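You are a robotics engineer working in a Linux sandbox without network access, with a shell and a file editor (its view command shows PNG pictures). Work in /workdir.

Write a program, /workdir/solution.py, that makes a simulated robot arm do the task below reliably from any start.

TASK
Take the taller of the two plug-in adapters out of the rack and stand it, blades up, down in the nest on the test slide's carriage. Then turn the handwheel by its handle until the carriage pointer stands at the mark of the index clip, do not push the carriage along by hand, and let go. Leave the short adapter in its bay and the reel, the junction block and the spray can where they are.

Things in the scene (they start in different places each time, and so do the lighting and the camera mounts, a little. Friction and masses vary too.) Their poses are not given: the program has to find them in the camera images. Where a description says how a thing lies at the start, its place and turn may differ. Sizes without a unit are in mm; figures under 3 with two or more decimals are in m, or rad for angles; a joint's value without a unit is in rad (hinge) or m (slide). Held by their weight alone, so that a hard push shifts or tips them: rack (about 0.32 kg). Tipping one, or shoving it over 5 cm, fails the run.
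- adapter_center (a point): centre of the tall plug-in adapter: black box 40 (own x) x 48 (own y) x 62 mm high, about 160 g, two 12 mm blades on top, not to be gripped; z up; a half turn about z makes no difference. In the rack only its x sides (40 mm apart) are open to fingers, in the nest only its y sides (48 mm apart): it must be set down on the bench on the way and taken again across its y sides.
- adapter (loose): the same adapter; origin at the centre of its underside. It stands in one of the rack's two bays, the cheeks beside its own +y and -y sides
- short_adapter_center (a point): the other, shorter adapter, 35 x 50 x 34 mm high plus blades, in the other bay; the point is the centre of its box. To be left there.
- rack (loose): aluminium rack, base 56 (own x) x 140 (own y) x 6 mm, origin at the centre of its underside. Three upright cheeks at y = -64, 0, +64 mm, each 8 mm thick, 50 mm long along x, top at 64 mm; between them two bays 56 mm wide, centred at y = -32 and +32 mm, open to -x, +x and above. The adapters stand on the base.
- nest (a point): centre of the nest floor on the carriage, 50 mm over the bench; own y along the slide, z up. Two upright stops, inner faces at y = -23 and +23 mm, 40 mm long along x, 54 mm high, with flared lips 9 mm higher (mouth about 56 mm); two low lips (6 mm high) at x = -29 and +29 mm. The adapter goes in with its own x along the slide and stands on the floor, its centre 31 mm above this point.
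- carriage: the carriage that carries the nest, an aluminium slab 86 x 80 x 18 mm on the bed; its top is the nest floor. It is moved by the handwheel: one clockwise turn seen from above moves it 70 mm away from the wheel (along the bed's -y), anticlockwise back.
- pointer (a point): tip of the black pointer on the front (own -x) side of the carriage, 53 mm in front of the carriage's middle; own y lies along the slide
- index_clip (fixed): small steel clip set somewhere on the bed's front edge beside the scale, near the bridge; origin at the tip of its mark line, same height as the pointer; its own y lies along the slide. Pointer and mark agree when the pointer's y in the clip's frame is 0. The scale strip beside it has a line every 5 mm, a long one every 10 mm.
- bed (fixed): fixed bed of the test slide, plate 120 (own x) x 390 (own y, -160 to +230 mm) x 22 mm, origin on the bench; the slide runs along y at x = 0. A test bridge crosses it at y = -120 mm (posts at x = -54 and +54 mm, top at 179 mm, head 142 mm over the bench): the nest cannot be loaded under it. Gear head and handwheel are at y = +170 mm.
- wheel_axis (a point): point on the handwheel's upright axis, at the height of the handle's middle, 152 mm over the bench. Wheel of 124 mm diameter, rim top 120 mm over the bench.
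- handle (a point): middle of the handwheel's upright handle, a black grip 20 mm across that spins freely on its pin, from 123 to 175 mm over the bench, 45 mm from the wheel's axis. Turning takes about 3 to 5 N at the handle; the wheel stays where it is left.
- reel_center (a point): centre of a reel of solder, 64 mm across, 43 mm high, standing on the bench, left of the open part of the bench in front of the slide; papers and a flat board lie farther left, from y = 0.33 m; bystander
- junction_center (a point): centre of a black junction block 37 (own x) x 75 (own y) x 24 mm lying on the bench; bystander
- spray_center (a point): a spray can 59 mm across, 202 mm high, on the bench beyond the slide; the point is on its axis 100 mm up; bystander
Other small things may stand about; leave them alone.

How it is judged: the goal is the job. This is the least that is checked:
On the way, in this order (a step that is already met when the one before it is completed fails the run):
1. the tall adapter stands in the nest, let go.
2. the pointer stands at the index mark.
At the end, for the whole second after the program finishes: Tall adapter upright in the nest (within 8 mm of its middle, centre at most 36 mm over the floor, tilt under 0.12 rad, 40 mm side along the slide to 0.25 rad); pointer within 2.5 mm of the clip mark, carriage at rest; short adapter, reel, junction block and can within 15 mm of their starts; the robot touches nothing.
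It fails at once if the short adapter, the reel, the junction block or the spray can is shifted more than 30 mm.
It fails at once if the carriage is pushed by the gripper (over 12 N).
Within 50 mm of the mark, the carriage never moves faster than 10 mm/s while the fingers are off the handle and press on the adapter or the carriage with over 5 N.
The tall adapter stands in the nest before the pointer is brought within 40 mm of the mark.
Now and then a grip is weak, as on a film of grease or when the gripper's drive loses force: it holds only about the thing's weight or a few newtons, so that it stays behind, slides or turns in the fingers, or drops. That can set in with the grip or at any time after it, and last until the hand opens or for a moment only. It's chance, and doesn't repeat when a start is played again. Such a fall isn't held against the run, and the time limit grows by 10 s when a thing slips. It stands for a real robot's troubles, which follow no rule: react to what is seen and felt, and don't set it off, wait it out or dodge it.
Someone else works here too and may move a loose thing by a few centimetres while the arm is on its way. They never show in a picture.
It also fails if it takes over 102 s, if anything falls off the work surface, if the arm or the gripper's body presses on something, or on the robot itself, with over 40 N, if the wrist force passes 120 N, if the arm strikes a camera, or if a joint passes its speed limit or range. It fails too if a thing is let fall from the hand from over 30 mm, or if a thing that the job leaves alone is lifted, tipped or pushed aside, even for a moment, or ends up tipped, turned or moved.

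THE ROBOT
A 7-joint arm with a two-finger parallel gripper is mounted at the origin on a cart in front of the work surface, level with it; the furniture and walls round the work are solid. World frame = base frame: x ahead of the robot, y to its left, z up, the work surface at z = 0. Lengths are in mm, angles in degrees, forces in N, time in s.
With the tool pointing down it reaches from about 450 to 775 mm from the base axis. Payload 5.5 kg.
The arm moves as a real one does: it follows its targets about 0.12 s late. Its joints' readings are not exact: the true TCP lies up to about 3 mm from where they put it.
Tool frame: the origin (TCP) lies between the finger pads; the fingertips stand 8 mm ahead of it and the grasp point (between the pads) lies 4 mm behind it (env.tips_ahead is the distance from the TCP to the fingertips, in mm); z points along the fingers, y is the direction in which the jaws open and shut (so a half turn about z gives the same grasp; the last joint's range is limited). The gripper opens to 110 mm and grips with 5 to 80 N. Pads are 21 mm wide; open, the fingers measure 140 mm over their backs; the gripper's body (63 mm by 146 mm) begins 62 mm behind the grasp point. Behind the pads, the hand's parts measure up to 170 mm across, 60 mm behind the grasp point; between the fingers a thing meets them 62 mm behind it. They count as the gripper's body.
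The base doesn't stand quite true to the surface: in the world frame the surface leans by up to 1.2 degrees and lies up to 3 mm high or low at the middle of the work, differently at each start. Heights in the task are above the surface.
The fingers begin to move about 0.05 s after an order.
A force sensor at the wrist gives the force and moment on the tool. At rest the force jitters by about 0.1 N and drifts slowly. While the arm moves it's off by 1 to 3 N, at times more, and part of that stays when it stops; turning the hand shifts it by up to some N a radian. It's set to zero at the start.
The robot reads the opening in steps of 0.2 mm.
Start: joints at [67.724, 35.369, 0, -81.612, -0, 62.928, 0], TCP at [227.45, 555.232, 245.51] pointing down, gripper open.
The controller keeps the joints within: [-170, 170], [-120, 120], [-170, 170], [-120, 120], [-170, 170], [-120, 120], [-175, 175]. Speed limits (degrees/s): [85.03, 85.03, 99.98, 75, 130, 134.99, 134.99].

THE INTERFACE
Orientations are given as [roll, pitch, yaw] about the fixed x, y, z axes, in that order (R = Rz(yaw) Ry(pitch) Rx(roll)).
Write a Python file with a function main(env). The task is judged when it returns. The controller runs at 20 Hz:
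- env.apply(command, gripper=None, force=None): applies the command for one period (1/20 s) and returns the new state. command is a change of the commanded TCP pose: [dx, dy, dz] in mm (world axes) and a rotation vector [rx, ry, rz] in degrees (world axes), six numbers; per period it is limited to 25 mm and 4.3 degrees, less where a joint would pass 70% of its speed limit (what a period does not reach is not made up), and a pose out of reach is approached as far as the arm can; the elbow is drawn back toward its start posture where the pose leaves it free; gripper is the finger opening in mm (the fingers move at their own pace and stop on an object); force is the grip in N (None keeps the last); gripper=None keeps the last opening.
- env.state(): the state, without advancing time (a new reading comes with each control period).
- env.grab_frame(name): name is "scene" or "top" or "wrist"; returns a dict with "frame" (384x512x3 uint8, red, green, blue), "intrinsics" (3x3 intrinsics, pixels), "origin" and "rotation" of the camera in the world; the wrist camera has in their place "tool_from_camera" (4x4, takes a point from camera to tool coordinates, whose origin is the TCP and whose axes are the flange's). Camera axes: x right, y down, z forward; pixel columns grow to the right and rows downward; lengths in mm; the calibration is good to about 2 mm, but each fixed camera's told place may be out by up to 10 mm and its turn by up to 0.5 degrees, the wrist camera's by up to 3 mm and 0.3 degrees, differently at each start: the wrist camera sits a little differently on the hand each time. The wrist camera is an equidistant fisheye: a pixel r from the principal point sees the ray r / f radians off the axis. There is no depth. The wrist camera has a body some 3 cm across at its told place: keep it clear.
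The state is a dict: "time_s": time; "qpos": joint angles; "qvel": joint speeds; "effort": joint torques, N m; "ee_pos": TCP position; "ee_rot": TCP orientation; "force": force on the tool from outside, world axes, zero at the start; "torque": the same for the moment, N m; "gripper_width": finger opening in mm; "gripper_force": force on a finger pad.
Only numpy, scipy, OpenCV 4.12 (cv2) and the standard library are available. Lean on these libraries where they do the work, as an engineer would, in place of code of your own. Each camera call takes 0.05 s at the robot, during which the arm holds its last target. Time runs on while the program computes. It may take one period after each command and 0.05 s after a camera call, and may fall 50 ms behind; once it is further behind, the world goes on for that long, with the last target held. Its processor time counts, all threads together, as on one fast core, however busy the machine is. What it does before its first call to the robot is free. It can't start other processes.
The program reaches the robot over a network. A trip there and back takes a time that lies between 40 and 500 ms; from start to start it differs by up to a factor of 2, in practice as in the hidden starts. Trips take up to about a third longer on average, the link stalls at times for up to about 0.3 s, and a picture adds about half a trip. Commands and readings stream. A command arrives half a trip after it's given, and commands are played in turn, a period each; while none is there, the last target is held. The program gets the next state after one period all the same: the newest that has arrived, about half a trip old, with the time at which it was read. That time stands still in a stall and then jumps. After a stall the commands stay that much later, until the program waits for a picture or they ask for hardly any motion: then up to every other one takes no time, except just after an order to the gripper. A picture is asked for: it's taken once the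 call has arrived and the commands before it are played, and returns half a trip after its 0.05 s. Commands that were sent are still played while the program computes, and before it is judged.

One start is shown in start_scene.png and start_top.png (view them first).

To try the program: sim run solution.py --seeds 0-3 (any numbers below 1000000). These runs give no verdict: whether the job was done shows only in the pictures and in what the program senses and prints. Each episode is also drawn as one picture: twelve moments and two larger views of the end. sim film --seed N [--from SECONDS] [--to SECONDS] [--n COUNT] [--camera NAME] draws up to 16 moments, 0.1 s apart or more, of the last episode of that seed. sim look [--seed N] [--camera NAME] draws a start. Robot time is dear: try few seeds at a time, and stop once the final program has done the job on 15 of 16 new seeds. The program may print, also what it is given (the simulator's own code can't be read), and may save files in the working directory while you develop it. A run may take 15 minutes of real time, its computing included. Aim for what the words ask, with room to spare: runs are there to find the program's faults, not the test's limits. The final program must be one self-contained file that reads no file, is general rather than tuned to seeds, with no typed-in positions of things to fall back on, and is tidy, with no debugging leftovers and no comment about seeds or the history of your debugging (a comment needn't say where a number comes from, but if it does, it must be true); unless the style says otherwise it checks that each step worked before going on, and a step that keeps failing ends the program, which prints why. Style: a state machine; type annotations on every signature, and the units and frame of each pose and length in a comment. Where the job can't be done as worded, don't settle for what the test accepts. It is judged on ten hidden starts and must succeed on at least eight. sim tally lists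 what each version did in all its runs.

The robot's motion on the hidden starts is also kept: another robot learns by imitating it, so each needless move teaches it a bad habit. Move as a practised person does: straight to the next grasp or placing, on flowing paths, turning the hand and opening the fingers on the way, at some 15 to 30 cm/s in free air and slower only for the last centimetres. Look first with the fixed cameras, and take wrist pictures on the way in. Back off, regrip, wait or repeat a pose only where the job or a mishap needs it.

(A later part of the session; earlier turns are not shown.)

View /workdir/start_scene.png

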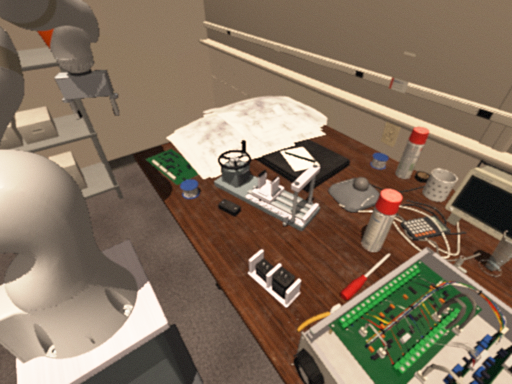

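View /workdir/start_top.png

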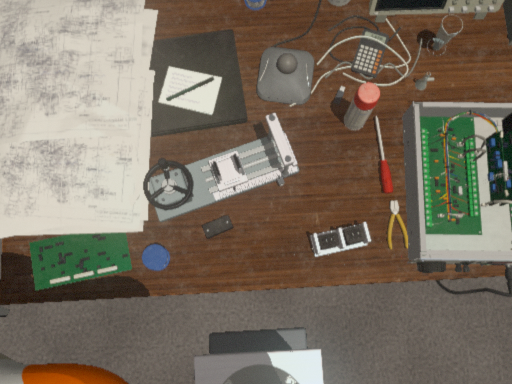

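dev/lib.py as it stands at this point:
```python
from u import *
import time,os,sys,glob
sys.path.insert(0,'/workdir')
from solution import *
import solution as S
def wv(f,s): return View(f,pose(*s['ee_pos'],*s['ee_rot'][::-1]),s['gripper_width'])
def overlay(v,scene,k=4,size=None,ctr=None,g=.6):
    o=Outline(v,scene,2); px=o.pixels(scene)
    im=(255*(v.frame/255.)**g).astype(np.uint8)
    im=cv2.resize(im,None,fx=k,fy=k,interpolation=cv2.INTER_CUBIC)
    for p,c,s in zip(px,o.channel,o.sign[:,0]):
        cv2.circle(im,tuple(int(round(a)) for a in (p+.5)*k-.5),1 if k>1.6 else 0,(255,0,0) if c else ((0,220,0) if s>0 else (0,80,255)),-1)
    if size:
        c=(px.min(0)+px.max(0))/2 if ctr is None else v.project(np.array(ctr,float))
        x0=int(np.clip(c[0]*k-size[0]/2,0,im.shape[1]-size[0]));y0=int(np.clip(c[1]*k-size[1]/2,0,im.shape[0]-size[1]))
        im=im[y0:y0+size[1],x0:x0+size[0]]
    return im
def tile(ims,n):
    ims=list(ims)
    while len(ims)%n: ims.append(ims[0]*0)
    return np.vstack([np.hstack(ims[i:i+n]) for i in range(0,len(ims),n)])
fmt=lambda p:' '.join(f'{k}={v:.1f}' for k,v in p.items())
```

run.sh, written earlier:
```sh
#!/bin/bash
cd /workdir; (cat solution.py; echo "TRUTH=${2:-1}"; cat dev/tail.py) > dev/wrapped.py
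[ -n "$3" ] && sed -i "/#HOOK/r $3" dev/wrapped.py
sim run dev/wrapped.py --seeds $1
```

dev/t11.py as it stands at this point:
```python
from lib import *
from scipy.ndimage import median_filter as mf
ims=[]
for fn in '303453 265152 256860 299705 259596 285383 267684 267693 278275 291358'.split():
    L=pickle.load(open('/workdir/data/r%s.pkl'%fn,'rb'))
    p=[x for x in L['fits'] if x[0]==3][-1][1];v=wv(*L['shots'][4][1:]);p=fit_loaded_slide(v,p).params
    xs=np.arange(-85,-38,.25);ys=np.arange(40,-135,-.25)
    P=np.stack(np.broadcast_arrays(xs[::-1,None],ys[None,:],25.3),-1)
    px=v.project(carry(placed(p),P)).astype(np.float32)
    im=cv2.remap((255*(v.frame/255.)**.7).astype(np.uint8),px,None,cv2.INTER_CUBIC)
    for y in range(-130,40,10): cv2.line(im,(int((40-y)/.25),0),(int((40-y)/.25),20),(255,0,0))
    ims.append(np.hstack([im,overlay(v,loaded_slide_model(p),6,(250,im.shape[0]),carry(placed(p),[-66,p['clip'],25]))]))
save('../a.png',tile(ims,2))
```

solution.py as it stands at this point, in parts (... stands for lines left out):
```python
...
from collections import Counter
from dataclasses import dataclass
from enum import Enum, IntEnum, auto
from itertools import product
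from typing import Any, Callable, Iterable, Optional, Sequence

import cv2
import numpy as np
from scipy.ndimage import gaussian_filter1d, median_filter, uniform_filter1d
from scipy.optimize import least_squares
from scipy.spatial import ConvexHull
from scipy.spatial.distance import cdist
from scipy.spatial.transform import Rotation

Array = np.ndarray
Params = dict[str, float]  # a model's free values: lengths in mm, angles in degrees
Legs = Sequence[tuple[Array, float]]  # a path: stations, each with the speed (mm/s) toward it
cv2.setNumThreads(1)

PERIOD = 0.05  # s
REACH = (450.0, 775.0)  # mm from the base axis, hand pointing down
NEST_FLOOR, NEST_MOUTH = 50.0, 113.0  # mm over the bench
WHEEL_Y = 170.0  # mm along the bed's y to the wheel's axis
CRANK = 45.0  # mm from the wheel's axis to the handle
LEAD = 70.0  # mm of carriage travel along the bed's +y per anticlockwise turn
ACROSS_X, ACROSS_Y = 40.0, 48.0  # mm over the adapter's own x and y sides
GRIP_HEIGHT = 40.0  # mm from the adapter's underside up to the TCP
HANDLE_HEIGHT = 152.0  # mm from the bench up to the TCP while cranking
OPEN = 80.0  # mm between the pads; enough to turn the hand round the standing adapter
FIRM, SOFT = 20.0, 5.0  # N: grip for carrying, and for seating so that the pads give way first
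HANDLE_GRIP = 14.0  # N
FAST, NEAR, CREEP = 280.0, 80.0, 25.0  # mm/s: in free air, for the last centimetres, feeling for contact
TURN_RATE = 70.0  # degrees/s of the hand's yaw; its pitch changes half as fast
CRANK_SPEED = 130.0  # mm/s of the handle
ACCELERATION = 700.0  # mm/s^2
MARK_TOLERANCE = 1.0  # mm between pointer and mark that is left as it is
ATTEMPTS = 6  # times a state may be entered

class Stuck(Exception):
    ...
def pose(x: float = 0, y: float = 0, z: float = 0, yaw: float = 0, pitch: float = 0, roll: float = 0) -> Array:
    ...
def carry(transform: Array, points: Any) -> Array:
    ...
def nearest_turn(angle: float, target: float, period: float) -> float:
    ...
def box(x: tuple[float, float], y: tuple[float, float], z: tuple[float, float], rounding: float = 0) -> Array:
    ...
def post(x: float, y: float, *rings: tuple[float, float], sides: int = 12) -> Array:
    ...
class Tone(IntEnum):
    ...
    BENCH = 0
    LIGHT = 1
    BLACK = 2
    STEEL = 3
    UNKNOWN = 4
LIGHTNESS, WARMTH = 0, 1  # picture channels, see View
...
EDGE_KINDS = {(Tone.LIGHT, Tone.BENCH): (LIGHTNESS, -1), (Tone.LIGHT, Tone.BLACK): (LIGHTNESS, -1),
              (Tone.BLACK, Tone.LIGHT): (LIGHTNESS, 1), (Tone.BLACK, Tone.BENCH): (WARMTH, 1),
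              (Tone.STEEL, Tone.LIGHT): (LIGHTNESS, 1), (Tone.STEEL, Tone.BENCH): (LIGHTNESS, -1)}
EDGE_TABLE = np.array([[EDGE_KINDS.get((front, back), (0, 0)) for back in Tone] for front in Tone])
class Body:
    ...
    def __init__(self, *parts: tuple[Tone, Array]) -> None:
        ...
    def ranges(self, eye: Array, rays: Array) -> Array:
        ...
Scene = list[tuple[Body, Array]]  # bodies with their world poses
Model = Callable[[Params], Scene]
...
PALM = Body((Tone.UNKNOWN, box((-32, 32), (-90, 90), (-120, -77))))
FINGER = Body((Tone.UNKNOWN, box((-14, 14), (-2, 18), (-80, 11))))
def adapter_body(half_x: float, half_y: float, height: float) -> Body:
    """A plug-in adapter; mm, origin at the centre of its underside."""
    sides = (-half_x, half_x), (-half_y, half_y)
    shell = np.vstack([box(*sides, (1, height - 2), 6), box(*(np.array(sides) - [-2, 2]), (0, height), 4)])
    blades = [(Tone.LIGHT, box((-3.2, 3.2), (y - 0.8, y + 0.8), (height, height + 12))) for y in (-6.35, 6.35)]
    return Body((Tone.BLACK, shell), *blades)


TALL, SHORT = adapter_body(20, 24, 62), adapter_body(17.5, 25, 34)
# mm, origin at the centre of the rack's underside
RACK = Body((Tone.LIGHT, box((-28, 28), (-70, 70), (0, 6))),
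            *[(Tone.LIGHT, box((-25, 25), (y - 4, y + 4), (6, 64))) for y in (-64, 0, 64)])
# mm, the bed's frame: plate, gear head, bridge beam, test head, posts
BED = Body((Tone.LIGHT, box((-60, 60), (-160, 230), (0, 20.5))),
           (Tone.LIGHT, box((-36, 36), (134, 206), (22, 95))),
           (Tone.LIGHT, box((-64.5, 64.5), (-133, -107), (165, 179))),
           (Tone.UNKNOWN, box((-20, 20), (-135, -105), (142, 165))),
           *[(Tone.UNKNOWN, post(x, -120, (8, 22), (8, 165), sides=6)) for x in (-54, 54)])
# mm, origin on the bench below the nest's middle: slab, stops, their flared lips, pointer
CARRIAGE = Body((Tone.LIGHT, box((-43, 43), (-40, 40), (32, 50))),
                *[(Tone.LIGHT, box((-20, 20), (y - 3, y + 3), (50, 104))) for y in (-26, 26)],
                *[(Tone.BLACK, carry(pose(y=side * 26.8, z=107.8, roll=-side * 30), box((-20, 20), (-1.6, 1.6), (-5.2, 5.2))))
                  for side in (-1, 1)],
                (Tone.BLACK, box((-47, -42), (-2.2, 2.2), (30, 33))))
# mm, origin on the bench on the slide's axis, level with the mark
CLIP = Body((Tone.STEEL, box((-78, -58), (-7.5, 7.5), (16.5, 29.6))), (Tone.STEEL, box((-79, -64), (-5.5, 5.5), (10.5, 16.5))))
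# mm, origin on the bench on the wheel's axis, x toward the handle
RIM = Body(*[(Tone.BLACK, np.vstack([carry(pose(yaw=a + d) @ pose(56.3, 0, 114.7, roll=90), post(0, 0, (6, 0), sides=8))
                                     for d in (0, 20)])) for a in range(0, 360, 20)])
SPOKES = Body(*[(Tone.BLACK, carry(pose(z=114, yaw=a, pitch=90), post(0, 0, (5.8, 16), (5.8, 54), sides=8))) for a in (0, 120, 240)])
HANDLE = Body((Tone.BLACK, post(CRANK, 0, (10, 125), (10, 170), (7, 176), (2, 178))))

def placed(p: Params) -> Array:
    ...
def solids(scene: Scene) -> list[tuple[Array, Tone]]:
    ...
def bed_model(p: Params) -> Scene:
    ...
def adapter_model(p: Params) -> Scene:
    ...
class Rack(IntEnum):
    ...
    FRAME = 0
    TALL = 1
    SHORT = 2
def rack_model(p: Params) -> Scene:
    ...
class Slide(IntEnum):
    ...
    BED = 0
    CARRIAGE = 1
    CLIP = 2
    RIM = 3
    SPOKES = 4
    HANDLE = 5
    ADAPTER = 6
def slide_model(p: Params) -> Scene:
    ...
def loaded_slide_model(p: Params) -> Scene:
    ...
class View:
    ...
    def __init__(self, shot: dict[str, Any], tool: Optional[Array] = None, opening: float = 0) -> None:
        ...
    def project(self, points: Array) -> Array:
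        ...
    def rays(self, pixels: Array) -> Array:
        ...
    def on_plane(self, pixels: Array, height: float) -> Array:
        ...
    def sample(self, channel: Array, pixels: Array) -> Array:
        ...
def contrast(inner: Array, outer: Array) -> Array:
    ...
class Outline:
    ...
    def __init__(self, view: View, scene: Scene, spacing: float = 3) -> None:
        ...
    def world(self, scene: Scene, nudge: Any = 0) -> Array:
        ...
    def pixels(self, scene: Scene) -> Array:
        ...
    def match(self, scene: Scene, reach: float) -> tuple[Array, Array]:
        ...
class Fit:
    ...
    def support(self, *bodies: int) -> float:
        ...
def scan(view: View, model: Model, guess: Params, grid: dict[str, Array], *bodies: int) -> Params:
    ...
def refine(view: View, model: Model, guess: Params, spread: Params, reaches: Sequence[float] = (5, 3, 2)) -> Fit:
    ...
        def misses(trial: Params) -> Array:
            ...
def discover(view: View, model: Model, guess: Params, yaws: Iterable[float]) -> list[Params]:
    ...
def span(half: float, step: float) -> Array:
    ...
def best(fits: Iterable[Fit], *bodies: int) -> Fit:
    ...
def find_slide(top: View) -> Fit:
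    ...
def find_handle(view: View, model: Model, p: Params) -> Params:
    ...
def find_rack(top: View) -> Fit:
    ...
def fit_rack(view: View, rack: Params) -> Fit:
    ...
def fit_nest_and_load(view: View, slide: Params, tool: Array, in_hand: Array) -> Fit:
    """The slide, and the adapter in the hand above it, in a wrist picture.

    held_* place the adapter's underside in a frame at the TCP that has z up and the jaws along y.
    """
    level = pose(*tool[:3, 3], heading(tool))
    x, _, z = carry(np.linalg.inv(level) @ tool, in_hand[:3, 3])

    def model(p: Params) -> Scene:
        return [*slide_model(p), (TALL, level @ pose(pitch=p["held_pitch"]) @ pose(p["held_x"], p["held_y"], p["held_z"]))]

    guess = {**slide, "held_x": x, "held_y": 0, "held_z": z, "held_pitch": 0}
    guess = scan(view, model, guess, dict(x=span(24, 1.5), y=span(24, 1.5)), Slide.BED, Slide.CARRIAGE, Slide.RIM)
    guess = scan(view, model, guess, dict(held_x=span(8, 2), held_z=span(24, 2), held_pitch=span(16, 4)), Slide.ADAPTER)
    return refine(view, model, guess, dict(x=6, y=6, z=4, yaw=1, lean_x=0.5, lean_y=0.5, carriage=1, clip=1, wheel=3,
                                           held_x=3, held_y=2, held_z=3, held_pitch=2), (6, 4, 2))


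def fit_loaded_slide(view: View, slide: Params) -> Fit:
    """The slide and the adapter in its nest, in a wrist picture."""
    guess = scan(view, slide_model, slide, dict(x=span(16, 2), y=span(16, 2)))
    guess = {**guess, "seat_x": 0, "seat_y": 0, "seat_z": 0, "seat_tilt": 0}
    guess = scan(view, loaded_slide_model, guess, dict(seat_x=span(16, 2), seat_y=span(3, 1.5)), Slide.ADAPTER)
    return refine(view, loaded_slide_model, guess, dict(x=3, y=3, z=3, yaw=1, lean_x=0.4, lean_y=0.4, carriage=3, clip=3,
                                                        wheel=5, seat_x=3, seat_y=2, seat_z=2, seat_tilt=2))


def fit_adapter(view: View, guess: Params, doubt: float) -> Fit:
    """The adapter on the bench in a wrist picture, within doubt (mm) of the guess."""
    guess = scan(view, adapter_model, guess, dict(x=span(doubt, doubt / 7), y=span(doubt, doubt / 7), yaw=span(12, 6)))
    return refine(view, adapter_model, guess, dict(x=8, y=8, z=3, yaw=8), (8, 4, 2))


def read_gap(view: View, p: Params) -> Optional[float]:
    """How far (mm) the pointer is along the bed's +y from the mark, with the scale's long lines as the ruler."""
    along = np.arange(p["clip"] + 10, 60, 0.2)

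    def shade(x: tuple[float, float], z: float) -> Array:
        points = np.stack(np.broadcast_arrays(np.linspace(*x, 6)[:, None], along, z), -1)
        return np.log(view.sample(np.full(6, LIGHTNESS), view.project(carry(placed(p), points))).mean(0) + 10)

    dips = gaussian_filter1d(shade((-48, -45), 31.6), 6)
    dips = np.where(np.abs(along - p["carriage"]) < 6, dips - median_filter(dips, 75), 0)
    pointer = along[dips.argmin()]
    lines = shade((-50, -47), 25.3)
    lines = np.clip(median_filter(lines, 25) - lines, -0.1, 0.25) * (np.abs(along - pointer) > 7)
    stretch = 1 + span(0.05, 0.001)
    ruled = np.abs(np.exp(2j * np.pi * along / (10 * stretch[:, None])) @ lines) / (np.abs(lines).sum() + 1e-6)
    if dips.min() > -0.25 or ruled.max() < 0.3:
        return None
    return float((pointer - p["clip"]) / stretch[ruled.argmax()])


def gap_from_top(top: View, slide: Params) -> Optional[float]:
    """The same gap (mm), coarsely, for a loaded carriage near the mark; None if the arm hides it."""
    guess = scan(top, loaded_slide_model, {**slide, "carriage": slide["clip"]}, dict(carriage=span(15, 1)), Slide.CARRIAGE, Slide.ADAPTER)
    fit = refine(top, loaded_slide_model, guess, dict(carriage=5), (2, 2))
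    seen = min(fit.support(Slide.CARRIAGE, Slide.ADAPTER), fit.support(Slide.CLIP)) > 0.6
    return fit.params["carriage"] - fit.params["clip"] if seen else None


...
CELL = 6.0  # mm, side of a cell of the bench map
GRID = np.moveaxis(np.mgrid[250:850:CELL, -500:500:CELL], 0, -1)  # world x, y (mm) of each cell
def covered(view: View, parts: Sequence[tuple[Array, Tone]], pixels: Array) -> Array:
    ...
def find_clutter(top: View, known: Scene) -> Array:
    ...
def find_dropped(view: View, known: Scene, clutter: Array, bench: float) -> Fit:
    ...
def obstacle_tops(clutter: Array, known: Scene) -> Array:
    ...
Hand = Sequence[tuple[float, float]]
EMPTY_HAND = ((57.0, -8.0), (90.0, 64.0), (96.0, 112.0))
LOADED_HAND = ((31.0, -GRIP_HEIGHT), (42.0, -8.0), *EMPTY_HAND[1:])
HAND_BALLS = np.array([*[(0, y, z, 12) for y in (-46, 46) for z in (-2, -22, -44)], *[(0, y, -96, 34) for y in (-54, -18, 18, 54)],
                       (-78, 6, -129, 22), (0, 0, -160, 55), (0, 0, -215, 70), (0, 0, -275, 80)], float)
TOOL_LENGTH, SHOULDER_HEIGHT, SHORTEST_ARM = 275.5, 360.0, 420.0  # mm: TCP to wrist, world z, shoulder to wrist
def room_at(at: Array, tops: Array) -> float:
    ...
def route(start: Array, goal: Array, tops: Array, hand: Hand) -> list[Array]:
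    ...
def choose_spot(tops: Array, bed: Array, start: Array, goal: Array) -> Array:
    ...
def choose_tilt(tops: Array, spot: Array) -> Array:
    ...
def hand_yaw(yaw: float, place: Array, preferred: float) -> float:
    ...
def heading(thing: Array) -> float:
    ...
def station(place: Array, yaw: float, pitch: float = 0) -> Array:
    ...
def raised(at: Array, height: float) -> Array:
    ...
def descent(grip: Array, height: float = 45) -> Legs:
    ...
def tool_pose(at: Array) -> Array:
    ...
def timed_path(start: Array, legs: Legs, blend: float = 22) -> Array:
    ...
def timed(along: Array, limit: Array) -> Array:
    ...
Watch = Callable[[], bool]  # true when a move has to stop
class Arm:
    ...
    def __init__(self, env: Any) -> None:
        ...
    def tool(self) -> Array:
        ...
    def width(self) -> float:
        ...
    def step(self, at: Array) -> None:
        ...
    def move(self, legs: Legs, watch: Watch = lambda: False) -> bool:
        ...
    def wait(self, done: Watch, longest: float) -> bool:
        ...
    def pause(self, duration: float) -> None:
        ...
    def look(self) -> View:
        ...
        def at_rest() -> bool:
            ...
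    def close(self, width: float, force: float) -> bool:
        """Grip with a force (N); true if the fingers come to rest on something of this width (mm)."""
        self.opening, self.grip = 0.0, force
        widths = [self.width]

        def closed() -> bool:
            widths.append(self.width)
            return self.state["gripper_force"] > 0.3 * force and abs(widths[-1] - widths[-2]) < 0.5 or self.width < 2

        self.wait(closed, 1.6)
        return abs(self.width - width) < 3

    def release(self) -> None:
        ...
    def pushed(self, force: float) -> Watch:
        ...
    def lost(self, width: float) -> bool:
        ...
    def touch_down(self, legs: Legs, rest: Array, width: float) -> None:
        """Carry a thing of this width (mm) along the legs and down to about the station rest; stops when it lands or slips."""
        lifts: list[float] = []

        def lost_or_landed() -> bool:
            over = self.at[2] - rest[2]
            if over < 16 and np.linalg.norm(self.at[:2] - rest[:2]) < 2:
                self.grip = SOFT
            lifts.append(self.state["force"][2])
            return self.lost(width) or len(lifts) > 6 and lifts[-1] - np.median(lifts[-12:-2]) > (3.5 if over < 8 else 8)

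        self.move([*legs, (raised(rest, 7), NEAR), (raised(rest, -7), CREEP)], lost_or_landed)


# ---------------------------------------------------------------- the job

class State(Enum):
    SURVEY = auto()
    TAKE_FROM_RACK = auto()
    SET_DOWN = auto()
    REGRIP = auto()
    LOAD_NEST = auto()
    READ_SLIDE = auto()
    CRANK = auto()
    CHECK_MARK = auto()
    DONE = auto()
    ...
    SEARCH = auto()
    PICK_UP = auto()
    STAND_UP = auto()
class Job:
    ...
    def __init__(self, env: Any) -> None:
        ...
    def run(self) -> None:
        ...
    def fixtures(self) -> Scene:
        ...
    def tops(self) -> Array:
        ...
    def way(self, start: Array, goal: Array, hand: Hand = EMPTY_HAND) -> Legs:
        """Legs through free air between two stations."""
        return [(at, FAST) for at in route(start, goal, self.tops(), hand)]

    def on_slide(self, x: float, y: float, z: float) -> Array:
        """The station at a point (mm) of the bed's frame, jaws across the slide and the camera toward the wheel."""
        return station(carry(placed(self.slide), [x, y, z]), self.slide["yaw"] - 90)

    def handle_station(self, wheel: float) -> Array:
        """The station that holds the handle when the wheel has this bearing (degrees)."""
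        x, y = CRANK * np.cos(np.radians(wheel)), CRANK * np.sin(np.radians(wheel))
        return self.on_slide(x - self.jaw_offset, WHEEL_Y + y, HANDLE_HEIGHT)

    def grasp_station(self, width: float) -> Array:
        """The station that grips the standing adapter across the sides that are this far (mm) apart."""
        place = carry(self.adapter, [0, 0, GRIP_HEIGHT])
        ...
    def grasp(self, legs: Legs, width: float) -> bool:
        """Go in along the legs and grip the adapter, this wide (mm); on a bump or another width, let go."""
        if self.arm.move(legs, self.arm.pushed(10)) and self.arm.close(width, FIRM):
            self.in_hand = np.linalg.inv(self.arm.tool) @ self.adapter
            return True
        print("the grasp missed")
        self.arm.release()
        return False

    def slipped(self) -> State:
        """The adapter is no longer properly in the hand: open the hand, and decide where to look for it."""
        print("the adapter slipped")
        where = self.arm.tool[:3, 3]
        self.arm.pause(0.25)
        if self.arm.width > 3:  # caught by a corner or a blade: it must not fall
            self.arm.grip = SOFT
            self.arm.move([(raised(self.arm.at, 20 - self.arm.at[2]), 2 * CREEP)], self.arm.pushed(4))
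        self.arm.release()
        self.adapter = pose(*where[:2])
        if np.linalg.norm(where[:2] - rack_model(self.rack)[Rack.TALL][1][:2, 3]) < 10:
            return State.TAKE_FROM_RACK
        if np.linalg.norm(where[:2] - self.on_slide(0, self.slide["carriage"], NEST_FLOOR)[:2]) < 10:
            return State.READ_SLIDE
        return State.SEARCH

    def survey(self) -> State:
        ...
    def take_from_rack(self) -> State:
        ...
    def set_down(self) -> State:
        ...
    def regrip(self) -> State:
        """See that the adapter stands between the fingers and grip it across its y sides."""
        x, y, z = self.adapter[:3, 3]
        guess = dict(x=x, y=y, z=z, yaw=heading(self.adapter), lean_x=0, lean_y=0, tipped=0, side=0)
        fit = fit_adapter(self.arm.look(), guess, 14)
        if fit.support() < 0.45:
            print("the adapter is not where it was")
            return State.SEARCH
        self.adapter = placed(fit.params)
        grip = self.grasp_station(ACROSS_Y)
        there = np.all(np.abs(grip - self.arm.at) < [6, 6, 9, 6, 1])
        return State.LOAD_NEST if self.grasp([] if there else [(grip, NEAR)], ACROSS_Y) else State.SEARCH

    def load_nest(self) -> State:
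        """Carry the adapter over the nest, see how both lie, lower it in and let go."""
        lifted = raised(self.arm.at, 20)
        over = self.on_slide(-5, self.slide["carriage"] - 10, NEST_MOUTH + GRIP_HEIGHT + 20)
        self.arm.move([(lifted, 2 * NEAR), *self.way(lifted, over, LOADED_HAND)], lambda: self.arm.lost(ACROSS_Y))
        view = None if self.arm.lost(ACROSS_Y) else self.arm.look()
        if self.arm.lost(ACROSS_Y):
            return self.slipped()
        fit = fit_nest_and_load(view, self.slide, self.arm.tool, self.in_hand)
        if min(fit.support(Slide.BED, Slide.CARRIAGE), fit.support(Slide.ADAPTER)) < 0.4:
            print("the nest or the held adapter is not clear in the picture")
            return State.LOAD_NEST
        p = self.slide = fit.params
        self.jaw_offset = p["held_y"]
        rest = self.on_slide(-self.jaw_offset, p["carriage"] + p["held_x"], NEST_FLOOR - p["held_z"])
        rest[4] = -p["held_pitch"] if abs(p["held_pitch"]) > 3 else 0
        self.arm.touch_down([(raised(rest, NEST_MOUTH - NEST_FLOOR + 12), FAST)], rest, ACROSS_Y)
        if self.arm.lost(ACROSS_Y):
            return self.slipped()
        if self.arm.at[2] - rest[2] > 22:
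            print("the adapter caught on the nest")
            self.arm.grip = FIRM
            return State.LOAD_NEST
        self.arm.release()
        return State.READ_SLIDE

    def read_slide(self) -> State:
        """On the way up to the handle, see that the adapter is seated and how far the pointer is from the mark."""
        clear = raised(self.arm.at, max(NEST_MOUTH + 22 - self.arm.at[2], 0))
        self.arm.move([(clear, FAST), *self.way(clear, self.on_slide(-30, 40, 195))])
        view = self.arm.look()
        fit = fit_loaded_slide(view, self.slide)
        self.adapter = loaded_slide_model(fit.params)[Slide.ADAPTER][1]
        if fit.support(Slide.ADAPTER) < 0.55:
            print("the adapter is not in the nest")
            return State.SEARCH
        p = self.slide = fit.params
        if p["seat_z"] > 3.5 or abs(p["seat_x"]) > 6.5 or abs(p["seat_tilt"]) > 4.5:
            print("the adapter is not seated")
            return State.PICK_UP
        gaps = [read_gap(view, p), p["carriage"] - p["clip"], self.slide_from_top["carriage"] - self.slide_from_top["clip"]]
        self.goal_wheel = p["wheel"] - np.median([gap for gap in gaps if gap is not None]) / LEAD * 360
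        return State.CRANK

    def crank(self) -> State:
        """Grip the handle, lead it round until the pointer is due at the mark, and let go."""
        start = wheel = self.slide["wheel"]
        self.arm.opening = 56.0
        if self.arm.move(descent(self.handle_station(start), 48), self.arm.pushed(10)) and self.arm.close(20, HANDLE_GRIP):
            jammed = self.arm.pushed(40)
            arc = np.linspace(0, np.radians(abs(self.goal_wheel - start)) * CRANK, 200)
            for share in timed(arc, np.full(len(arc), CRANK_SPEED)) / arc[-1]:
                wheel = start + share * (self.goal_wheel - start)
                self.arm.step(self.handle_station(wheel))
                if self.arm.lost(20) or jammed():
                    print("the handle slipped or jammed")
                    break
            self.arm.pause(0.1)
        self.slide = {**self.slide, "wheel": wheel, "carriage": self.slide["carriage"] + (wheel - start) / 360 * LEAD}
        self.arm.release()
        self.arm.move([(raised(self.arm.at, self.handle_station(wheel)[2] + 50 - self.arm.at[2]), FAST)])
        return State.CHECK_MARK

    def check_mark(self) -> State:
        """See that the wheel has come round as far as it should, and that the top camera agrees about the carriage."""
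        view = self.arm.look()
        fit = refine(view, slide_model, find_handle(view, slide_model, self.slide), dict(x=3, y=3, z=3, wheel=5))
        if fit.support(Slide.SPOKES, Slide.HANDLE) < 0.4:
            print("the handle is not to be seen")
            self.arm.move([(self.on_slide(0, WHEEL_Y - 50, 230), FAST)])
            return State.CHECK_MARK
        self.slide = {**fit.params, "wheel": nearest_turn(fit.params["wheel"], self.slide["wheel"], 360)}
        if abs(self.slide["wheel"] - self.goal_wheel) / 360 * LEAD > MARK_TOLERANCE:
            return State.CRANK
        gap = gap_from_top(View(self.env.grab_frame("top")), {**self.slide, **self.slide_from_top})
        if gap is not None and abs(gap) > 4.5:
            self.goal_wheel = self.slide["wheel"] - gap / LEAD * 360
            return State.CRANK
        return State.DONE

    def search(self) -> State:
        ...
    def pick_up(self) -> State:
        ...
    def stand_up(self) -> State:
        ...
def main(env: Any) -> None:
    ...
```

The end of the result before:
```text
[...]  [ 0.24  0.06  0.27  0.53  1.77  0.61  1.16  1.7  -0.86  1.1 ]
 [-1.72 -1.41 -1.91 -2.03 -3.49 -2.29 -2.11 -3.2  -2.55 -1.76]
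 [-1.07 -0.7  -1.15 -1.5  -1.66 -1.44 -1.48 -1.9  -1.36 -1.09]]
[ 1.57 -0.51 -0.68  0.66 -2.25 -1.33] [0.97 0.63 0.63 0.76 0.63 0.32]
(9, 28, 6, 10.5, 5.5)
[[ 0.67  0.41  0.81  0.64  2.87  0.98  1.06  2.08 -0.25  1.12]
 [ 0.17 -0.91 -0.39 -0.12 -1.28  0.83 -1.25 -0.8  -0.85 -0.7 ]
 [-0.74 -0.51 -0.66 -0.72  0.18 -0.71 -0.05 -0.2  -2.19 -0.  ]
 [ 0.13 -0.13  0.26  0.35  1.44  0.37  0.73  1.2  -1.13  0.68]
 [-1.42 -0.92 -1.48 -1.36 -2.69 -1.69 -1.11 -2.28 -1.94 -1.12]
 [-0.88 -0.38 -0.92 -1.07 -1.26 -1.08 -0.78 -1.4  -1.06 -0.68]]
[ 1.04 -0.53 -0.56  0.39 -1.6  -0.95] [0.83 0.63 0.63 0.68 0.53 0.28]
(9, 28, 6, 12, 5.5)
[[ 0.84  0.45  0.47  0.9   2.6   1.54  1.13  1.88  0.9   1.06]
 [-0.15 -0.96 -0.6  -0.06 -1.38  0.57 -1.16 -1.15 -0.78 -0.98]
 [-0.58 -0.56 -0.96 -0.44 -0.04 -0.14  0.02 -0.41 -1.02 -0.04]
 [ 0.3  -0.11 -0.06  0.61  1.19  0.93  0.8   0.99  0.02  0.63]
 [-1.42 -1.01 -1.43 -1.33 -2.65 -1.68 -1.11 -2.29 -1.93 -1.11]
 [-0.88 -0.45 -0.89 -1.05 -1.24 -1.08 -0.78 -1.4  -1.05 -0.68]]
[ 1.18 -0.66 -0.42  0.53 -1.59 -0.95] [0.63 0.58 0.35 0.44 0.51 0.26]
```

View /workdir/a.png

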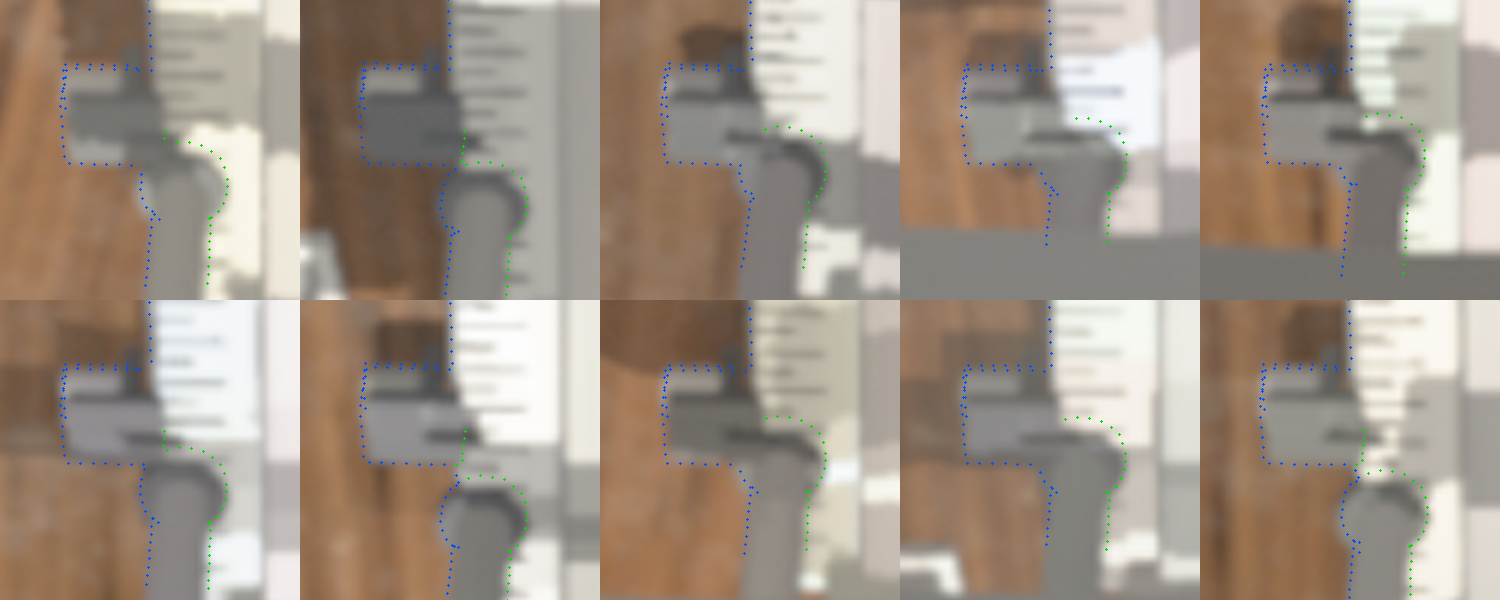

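```bash
cd /workdir/dev; python3 - <<'E'
from lib import *
ims=[]
for fn in '259596 285383 291358 278275'.split():
    L=pickle.load(open('/workdir/data/r%s.pkl'%fn,'rb'))
    x=[x for x in L['fits'] if x[0]==3][-1];v=wv(*L['shots'][3][1:])
    ims.append(overlay(v,[(getattr(S,b),T) for b,T in x[2]],3.5,(700,780),x[2][6][1][:3,3]+[0,0,10]))
save('../a.png',tile(ims,2))
E
```

View /workdir/a.png

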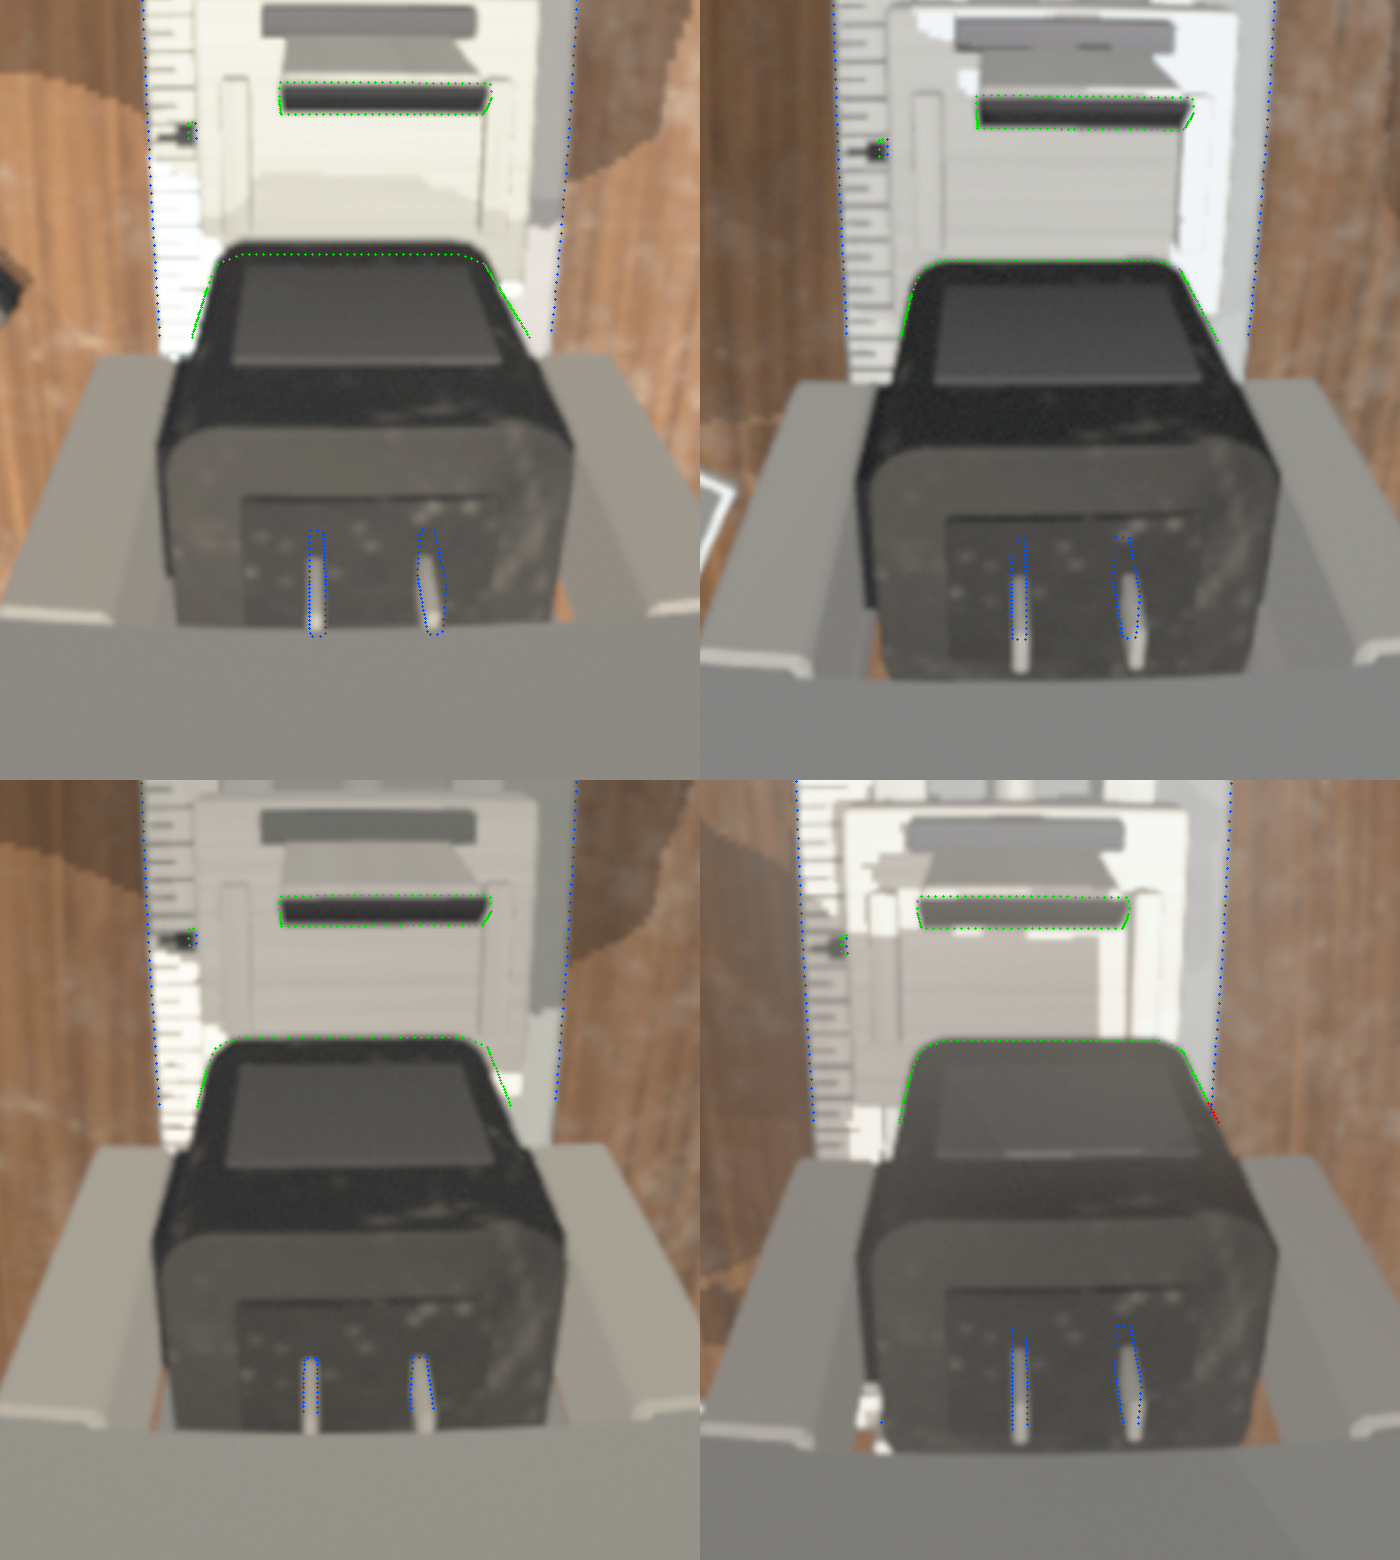

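```bash
cd /workdir; cat > dev/ed.py <<'E'
s=open('/workdir/solution.py').read()
def rep(a,b):
    global s
    assert s.count(a)==1,(s.count(a),a)
    s=s.replace(a,b)
def between(a,b,new):
    global s
    i=s.index(a);j=s.index(b,i);s=s[:i]+new+s[j:]
def done(): open('/workdir/solution.py','w').write(s)
E
cd dev; python3 - <<'E'
from ed import *
rep("""*[(Tone.UNKNOWN, post(x, -120, (8, 22), (8, 165), sides=6)) for x in (-54, 54)])""","""*[(Tone.STEEL, post(x, -120, (6, 22), (6, 165), sides=8)) for x in (-54, 54)],
           *[(Tone.STEEL, post(x, -120, (9, 24), (9, 28))) for x in (-54, 54)])""")
rep("test head, posts","test head, posts and their feet")
rep("(10.5, 16.5)","(12, 16.5)")
rep("import gaussian_filter1d, median_filter","import median_filter")
between("def read_gap","def gap_from_top",'''def read_gap(view: View, p: Params) -> float:
    """How far (mm) the pointer is along the bed's +y from the mark, each set right by the scale's long lines next to it."""
    along = np.arange(p["clip"] + 5, 60, 0.2)
    points = np.stack(np.broadcast_arrays(np.linspace(-51, -47, 6)[:, None], along, 25.3), -1)
    shade = np.log(view.sample(np.full(6, LIGHTNESS), view.project(carry(placed(p), points))).mean(0) + 10)
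    lines = np.clip(median_filter(shade, 25) - shade, -0.03, 0.08) * (np.abs(along - p["carriage"] + 3) > 8)
    waves = lines * np.exp(2j * np.pi * along / 10)
    by_pointer, by_clip = (waves[np.abs(along - p[name]) < 40].sum() for name in ("carriage", "clip"))
    return p["carriage"] - p["clip"] - np.angle(by_pointer * by_clip.conjugate()) / (2 * np.pi) * 10


''')
between('''        gaps = [read_gap''','''        return State.CRANK''','''        ruled, from_top = read_gap(view, p), self.slide_from_top["carriage"] - self.slide_from_top["clip"]
        gap = (ruled + from_top) / 2 if abs(ruled - from_top) < 3.5 else np.median([ruled, from_top, p["carriage"] - p["clip"]])
        self.goal_wheel = p["wheel"] - gap / LEAD * 360
''')
between('''    guess = scan(view, model, guess, dict(held_x''','''

def fit_loaded''','''    spread = dict(x=6, y=6, z=4, yaw=1, lean_x=0.5, lean_y=0.5, carriage=1, clip=1, wheel=3, held_x=3, held_y=3, held_z=3)
    fit = refine(view, model, guess, spread, (8, 4, 2))
    if fit.support(Slide.ADAPTER) > 0.75:
        return fit
    shifted = [scan(view, model, {**fit.params, "held_x": x, "held_z": z, "held_pitch": pitch},
                    dict(held_x=span(10, 1), held_z=span(24, 2)), Slide.ADAPTER) for pitch in span(24, 8)]
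    return best([fit, *(refine(view, model, p, dict(held_x=4, held_y=2, held_z=4, held_pitch=4), (6, 3, 2)) for p in shifted)],
                Slide.ADAPTER)
''')
rep("abs(p[\"held_pitch\"]) > 3","abs(p[\"held_pitch\"]) > 4")
# touch-down and regrip
rep("NEAR), (raised(rest, -7), CREEP)]","NEAR), (raised(rest, -6), CREEP)]")
rep('''        self.arm.release()
        return State.REGRIP if self.arm.move([(station(self.arm.at[:3], nest[3]), NEAR)], self.arm.pushed(14)) else State.SEARCH''',
'''        turned = station([*self.arm.at[:2], max(self.arm.tool[2, 3], rest[2] - 2)], nest[3])
        self.arm.release()
        return State.REGRIP if self.arm.move([(turned, NEAR)], self.arm.pushed(20)) else State.SEARCH''')
rep("[6, 6, 9, 6, 1]","[6, 6, 6, 6, 1]")
# crank
rep("HANDLE_GRIP = 14.0  # N\n","")
rep("FIRM, SOFT = 20.0, 5.0  # N: grip for carrying,","FIRM, SOFT = 22.0, 5.0  # N: grip for carrying and cranking,")
rep('''    def handle_station(self, wheel: float) -> Array:
        """The station that holds the handle when the wheel has this bearing (degrees)."""
        x, y = CRANK * np.cos(np.radians(wheel)), CRANK * np.sin(np.radians(wheel))''','''    def handle_station(self, wheel: float, radius: float = CRANK) -> Array:
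        """The station at handle height, at a bearing (degrees) and radius (mm) from the wheel's axis."""
        x, y = radius * np.cos(np.radians(wheel)), radius * np.sin(np.radians(wheel))''')
between('''        start = wheel = self.slide["wheel"]''','''        self.slide = {**self.slide, "wheel": wheel''','''        start = wheel = self.slide["wheel"]
        self.arm.opening = 56.0
        if self.arm.move(descent(self.handle_station(start), 48), self.arm.pushed(10)):
            free = np.array(self.arm.state["force"])
            if self.arm.close(HANDLE_WIDTH, FIRM):
                wheel = self.lead_handle(start, free)
''')
rep('''    def slipped(self)''','''    def lead_handle(self, start: float, free: Array) -> float:
        """Turn the held handle from a bearing to the goal, and return the bearing reached (degrees).

        The circle gives way to the force along the crank, counted from the reading free (N).
        """
        axis, give = self.handle_station(0, 0), np.zeros(5)
        arc = np.linspace(0, np.radians(abs(self.goal_wheel - start)) * CRANK, 200)
        covered = timed(arc, np.full(len(arc), CRANK_SPEED))
        for share, speed in zip(covered / arc[-1], np.diff(covered, prepend=0) / PERIOD):
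            wheel = start + share * (self.goal_wheel - start)
            widened = np.hypot(CRANK, 0.07 * speed)  # the lagging arm cuts inside its circle
            self.arm.step(self.handle_station(wheel, widened) + give)
            force = self.arm.state["force"] - free
            if self.arm.lost(HANDLE_WIDTH) or np.linalg.norm(force) > 45:
                print("the handle slipped or jammed")
                return wheel
            spoke = (self.arm.state["ee_pos"] - axis[:3])[:2] / CRANK
            give[:3] += PERIOD * np.array([*(0.18 * (force[:2] @ spoke) * spoke), 0.03 * force[2]])  # gains in mm/s per N
        self.arm.pause(0.1)
        return self.goal_wheel

    def slipped(self)''')
rep('''LEAD = 70.0''','''HANDLE_WIDTH = 20.0  # mm
LEAD = 70.0''')
rep('''        self.opening, self.grip = 0.0, force
''','''        self.pause(0.05)
        self.opening, self.grip = 0.0, force
''')
done()
E
cat > t13.py <<'E'
from lib import *
fns='303453 265152 256860 299705 259596 285383 267684 267693 278275 291358'.split()
truth=np.array([92.7-.7,107.8+1,102.06+.5,99.2+.6,129-2.4,98.7-1,86.8+.2,125.2-.4,125.9+.6,110.6-.8])
for fn,T in zip(fns,truth):
    L=pickle.load(open('/workdir/data/r%s.pkl'%fn,'rb'));t=find_slide(View(L['shots'][0][1])).params
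    TP=lambda s:pose(*s['ee_pos'],*s['ee_rot'][::-1])
    a=placed([x for x in L['fits'] if x[0]==2][-1][1]);tl=[s for s,_,_ in L['steps'] if abs(s['gripper_width']-48)<1 and s['gripper_force']>10][0]
    ih=np.linalg.inv(TP(tl))@a
    f=fit_nest_and_load(wv(*L['shots'][3][1:]),{**t,'z':0},TP(L['shots'][3][2]),ih)
    v=wv(*L['shots'][4][1:]);p=fit_loaded_slide(v,f.params).params;r=read_gap(v,p);g=t['carriage']-t['clip']
    print(fn,'%.1f %.1f -> %.1f'%(r-T,g-T,(r+g)/2-T),ih[:3,3],fmt({k:x for k,x in f.params.items() if 'held' in k}),round(f.support(6),2))
E
python3 t13.py; ./run.sh 11-16
```

```text
303453 0.5 -0.1 -> 0.2 [-0.03  0.09 40.02] held_x=2.2 held_y=-0.7 held_z=-38.2 held_pitch=0.0 0.82
265152 0.2 -1.0 -> -0.4 [-0.02  0.01 40.  ] held_x=0.9 held_y=1.3 held_z=-37.2 held_pitch=0.6 0.83
256860 0.3 -0.6 -> -0.1 [-0.02  0.02 40.  ] held_x=7.3 held_y=0.6 held_z=-38.7 held_pitch=-18.7 0.76
299705 0.8 -0.1 -> 0.4 [-0.01  0.02 40.  ] held_x=-0.5 held_y=1.2 held_z=-40.7 held_pitch=0.0 0.84
259596 1.1 -1.4 -> -0.1 [-1.31 -2.59 34.58] held_x=0.0 held_y=2.2 held_z=-35.4 held_pitch=2.5 0.72
285383 1.1 0.5 -> 0.8 [ 0.89 -4.02 32.84] held_x=0.0 held_y=2.2 held_z=-30.9 held_pitch=0.0 0.8
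267684 1.0 -1.2 -> -0.1 [ 0.01  0.01 39.89] held_x=-0.4 held_y=-0.1 held_z=-39.0 held_pitch=0.0 0.78
267693 1.2 -1.1 -> 0.0 [ 1.5  -2.24 33.39] held_x=1.8 held_y=0.1 held_z=-34.0 held_pitch=0.0 0.93
278275 0.1 -0.8 -> -0.3 [ 0.8  -4.44 34.03] held_x=0.5 held_y=2.4 held_z=-33.8 held_pitch=0.0 0.83
291358 1.0 -1.0 -> -0.0 [ 2.53 -3.06 32.41] held_x=1.7 held_y=-0.6 held_z=-29.5 held_pitch=0.0 0.81
seed 11: ran (26.73 s, 0.98 s of it while the program computed)
  peaks (forces smoothed over 0.04 s; joint_speed as a share of its limit): {'wrist_N': 17.82, 'joint_speed': 0.56}
  printed:
      0.0 s  SURVEY
    data/r247003.pkl
      0.0 s  TAKE_FROM_RACK
      5.5 s  SET_DOWN
     10.3 s  REGRIP
     11.4 s  LOAD_NEST
     15.4 s  READ_SLIDE
    gaps 81.21334526432709 81.82956693694683 seat [2.2, -2.6, -0.1, 0.3]
     17.0 s  CRANK
     22.2 s  CHECK_MARK
    top gap None
    done 22.6417
seed 12: ran (26.45 s, 1.06 s of it while the program computed)
  peaks (forces smoothed over 0.04 s; joint_speed as a share of its limit): {'wrist_N': 11.63, 'joint_speed': 0.59}
  printed:
      0.0 s  SURVEY
    data/r242898.pkl
      0.0 s  TAKE_FROM_RACK
      5.8 s  SET_DOWN
     10.1 s  REGRIP
     10.9 s  LOAD_NEST
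     14.6 s  READ_SLIDE
    gaps 102.15368588905774 103.04467991526734 seat [1.7, -2.8, -0.6, 0.1]
     15.9 s  CRANK
     21.8 s  CHECK_MARK
    top gap None
    done 22.1833
seed 13: ran (26.09 s, 0.69 s of it while the program computed)
  peaks (forces smoothed over 0.04 s; joint_speed as a share of its limit): {'wrist_N': 11.64, 'joint_speed': 0.61}
  printed:
      0.0 s  SURVEY
    data/r299065.pkl
      0.0 s  TAKE_FROM_RACK
      5.8 s  SET_DOWN
     10.2 s  REGRIP
     11.1 s  LOAD_NEST
     14.7 s  READ_SLIDE
    gaps 81.68844358134096 82.44750354449091 seat [1.4, -1.0, -0.0, 0.2]
     16.2 s  CRANK
     21.4 s  CHECK_MARK
    top gap -0.38686311491007075
    done 21.9417
seed 14: ran (26.22 s, 0.76 s of it while the program computed)
  peaks (forces smoothed over 0.04 s; joint_speed as a share of its limit): {'wrist_N': 10.98, 'joint_speed': 0.58}
  printed:
      0.0 s  SURVEY
    data/r245390.pkl
      0.0 s  TAKE_FROM_RACK
      5.5 s  SET_DOWN
      9.9 s  REGRIP
     10.8 s  LOAD_NEST
     14.1 s  READ_SLIDE
    gaps 108.94296870059752 109.54620840296134 seat [1.2, -1.4, -0.1, 0.2]
     15.3 s  CRANK
     21.6 s  CHECK_MARK
    top gap -0.7688054100744068
    done 22.025
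seed 15: ran (27.89 s, 0.62 s of it while the program computed)
  peaks (forces smoothed over 0.04 s; joint_speed as a share of its limit): {'wrist_N': 13.29, 'joint_speed': 0.43}
  printed:
      0.0 s  SURVEY
    data/r259787.pkl
      0.0 s  TAKE_FROM_RACK
      6.0 s  SET_DOWN
     10.2 s  REGRIP
     11.4 s  LOAD_NEST
     15.7 s  READ_SLIDE
    gaps 108.77707848677255 109.38747675982367 seat [1.0, -2.2, -0.0, 0.2]
     17.1 s  CRANK
     23.1 s  CHECK_MARK
    top gap -3.3890306749535313
    done 23.5417
seed 16: ran (27.3 s, 0.64 s of it while the program computed)
  peaks (forces smoothed over 0.04 s; joint_speed as a share of its limit): {'wrist_N': 11.52, 'joint_speed': 0.55}
  printed:
      0.0 s  SURVEY
    data/r257948.pkl
      0.0 s  TAKE_FROM_RACK
      5.5 s  SET_DOWN
      9.6 s  REGRIP
     10.5 s  LOAD_NEST
     13.9 s  READ_SLIDE
    gaps 138.10167955328743 139.99927493135806 seat [1.4, -0.7, 0.5, 0.3]
     15.2 s  CRANK
     22.6 s  CHECK_MARK
    top gap 0.5036681414344457
    done 23.1
seed 11 drawn, picture: /workdir/pics/film_32_11.png
seed 12 drawn, picture: /workdir/pics/film_32_12.png
seed 13 drawn, picture: /workdir/pics/film_32_13.png
seed 14 drawn, picture: /workdir/pics/film_32_14.png
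seed 15 drawn, picture: /workdir/pics/film_32_15.png
seed 16 drawn, picture: /workdir/pics/film_32_16.png
6 run
```

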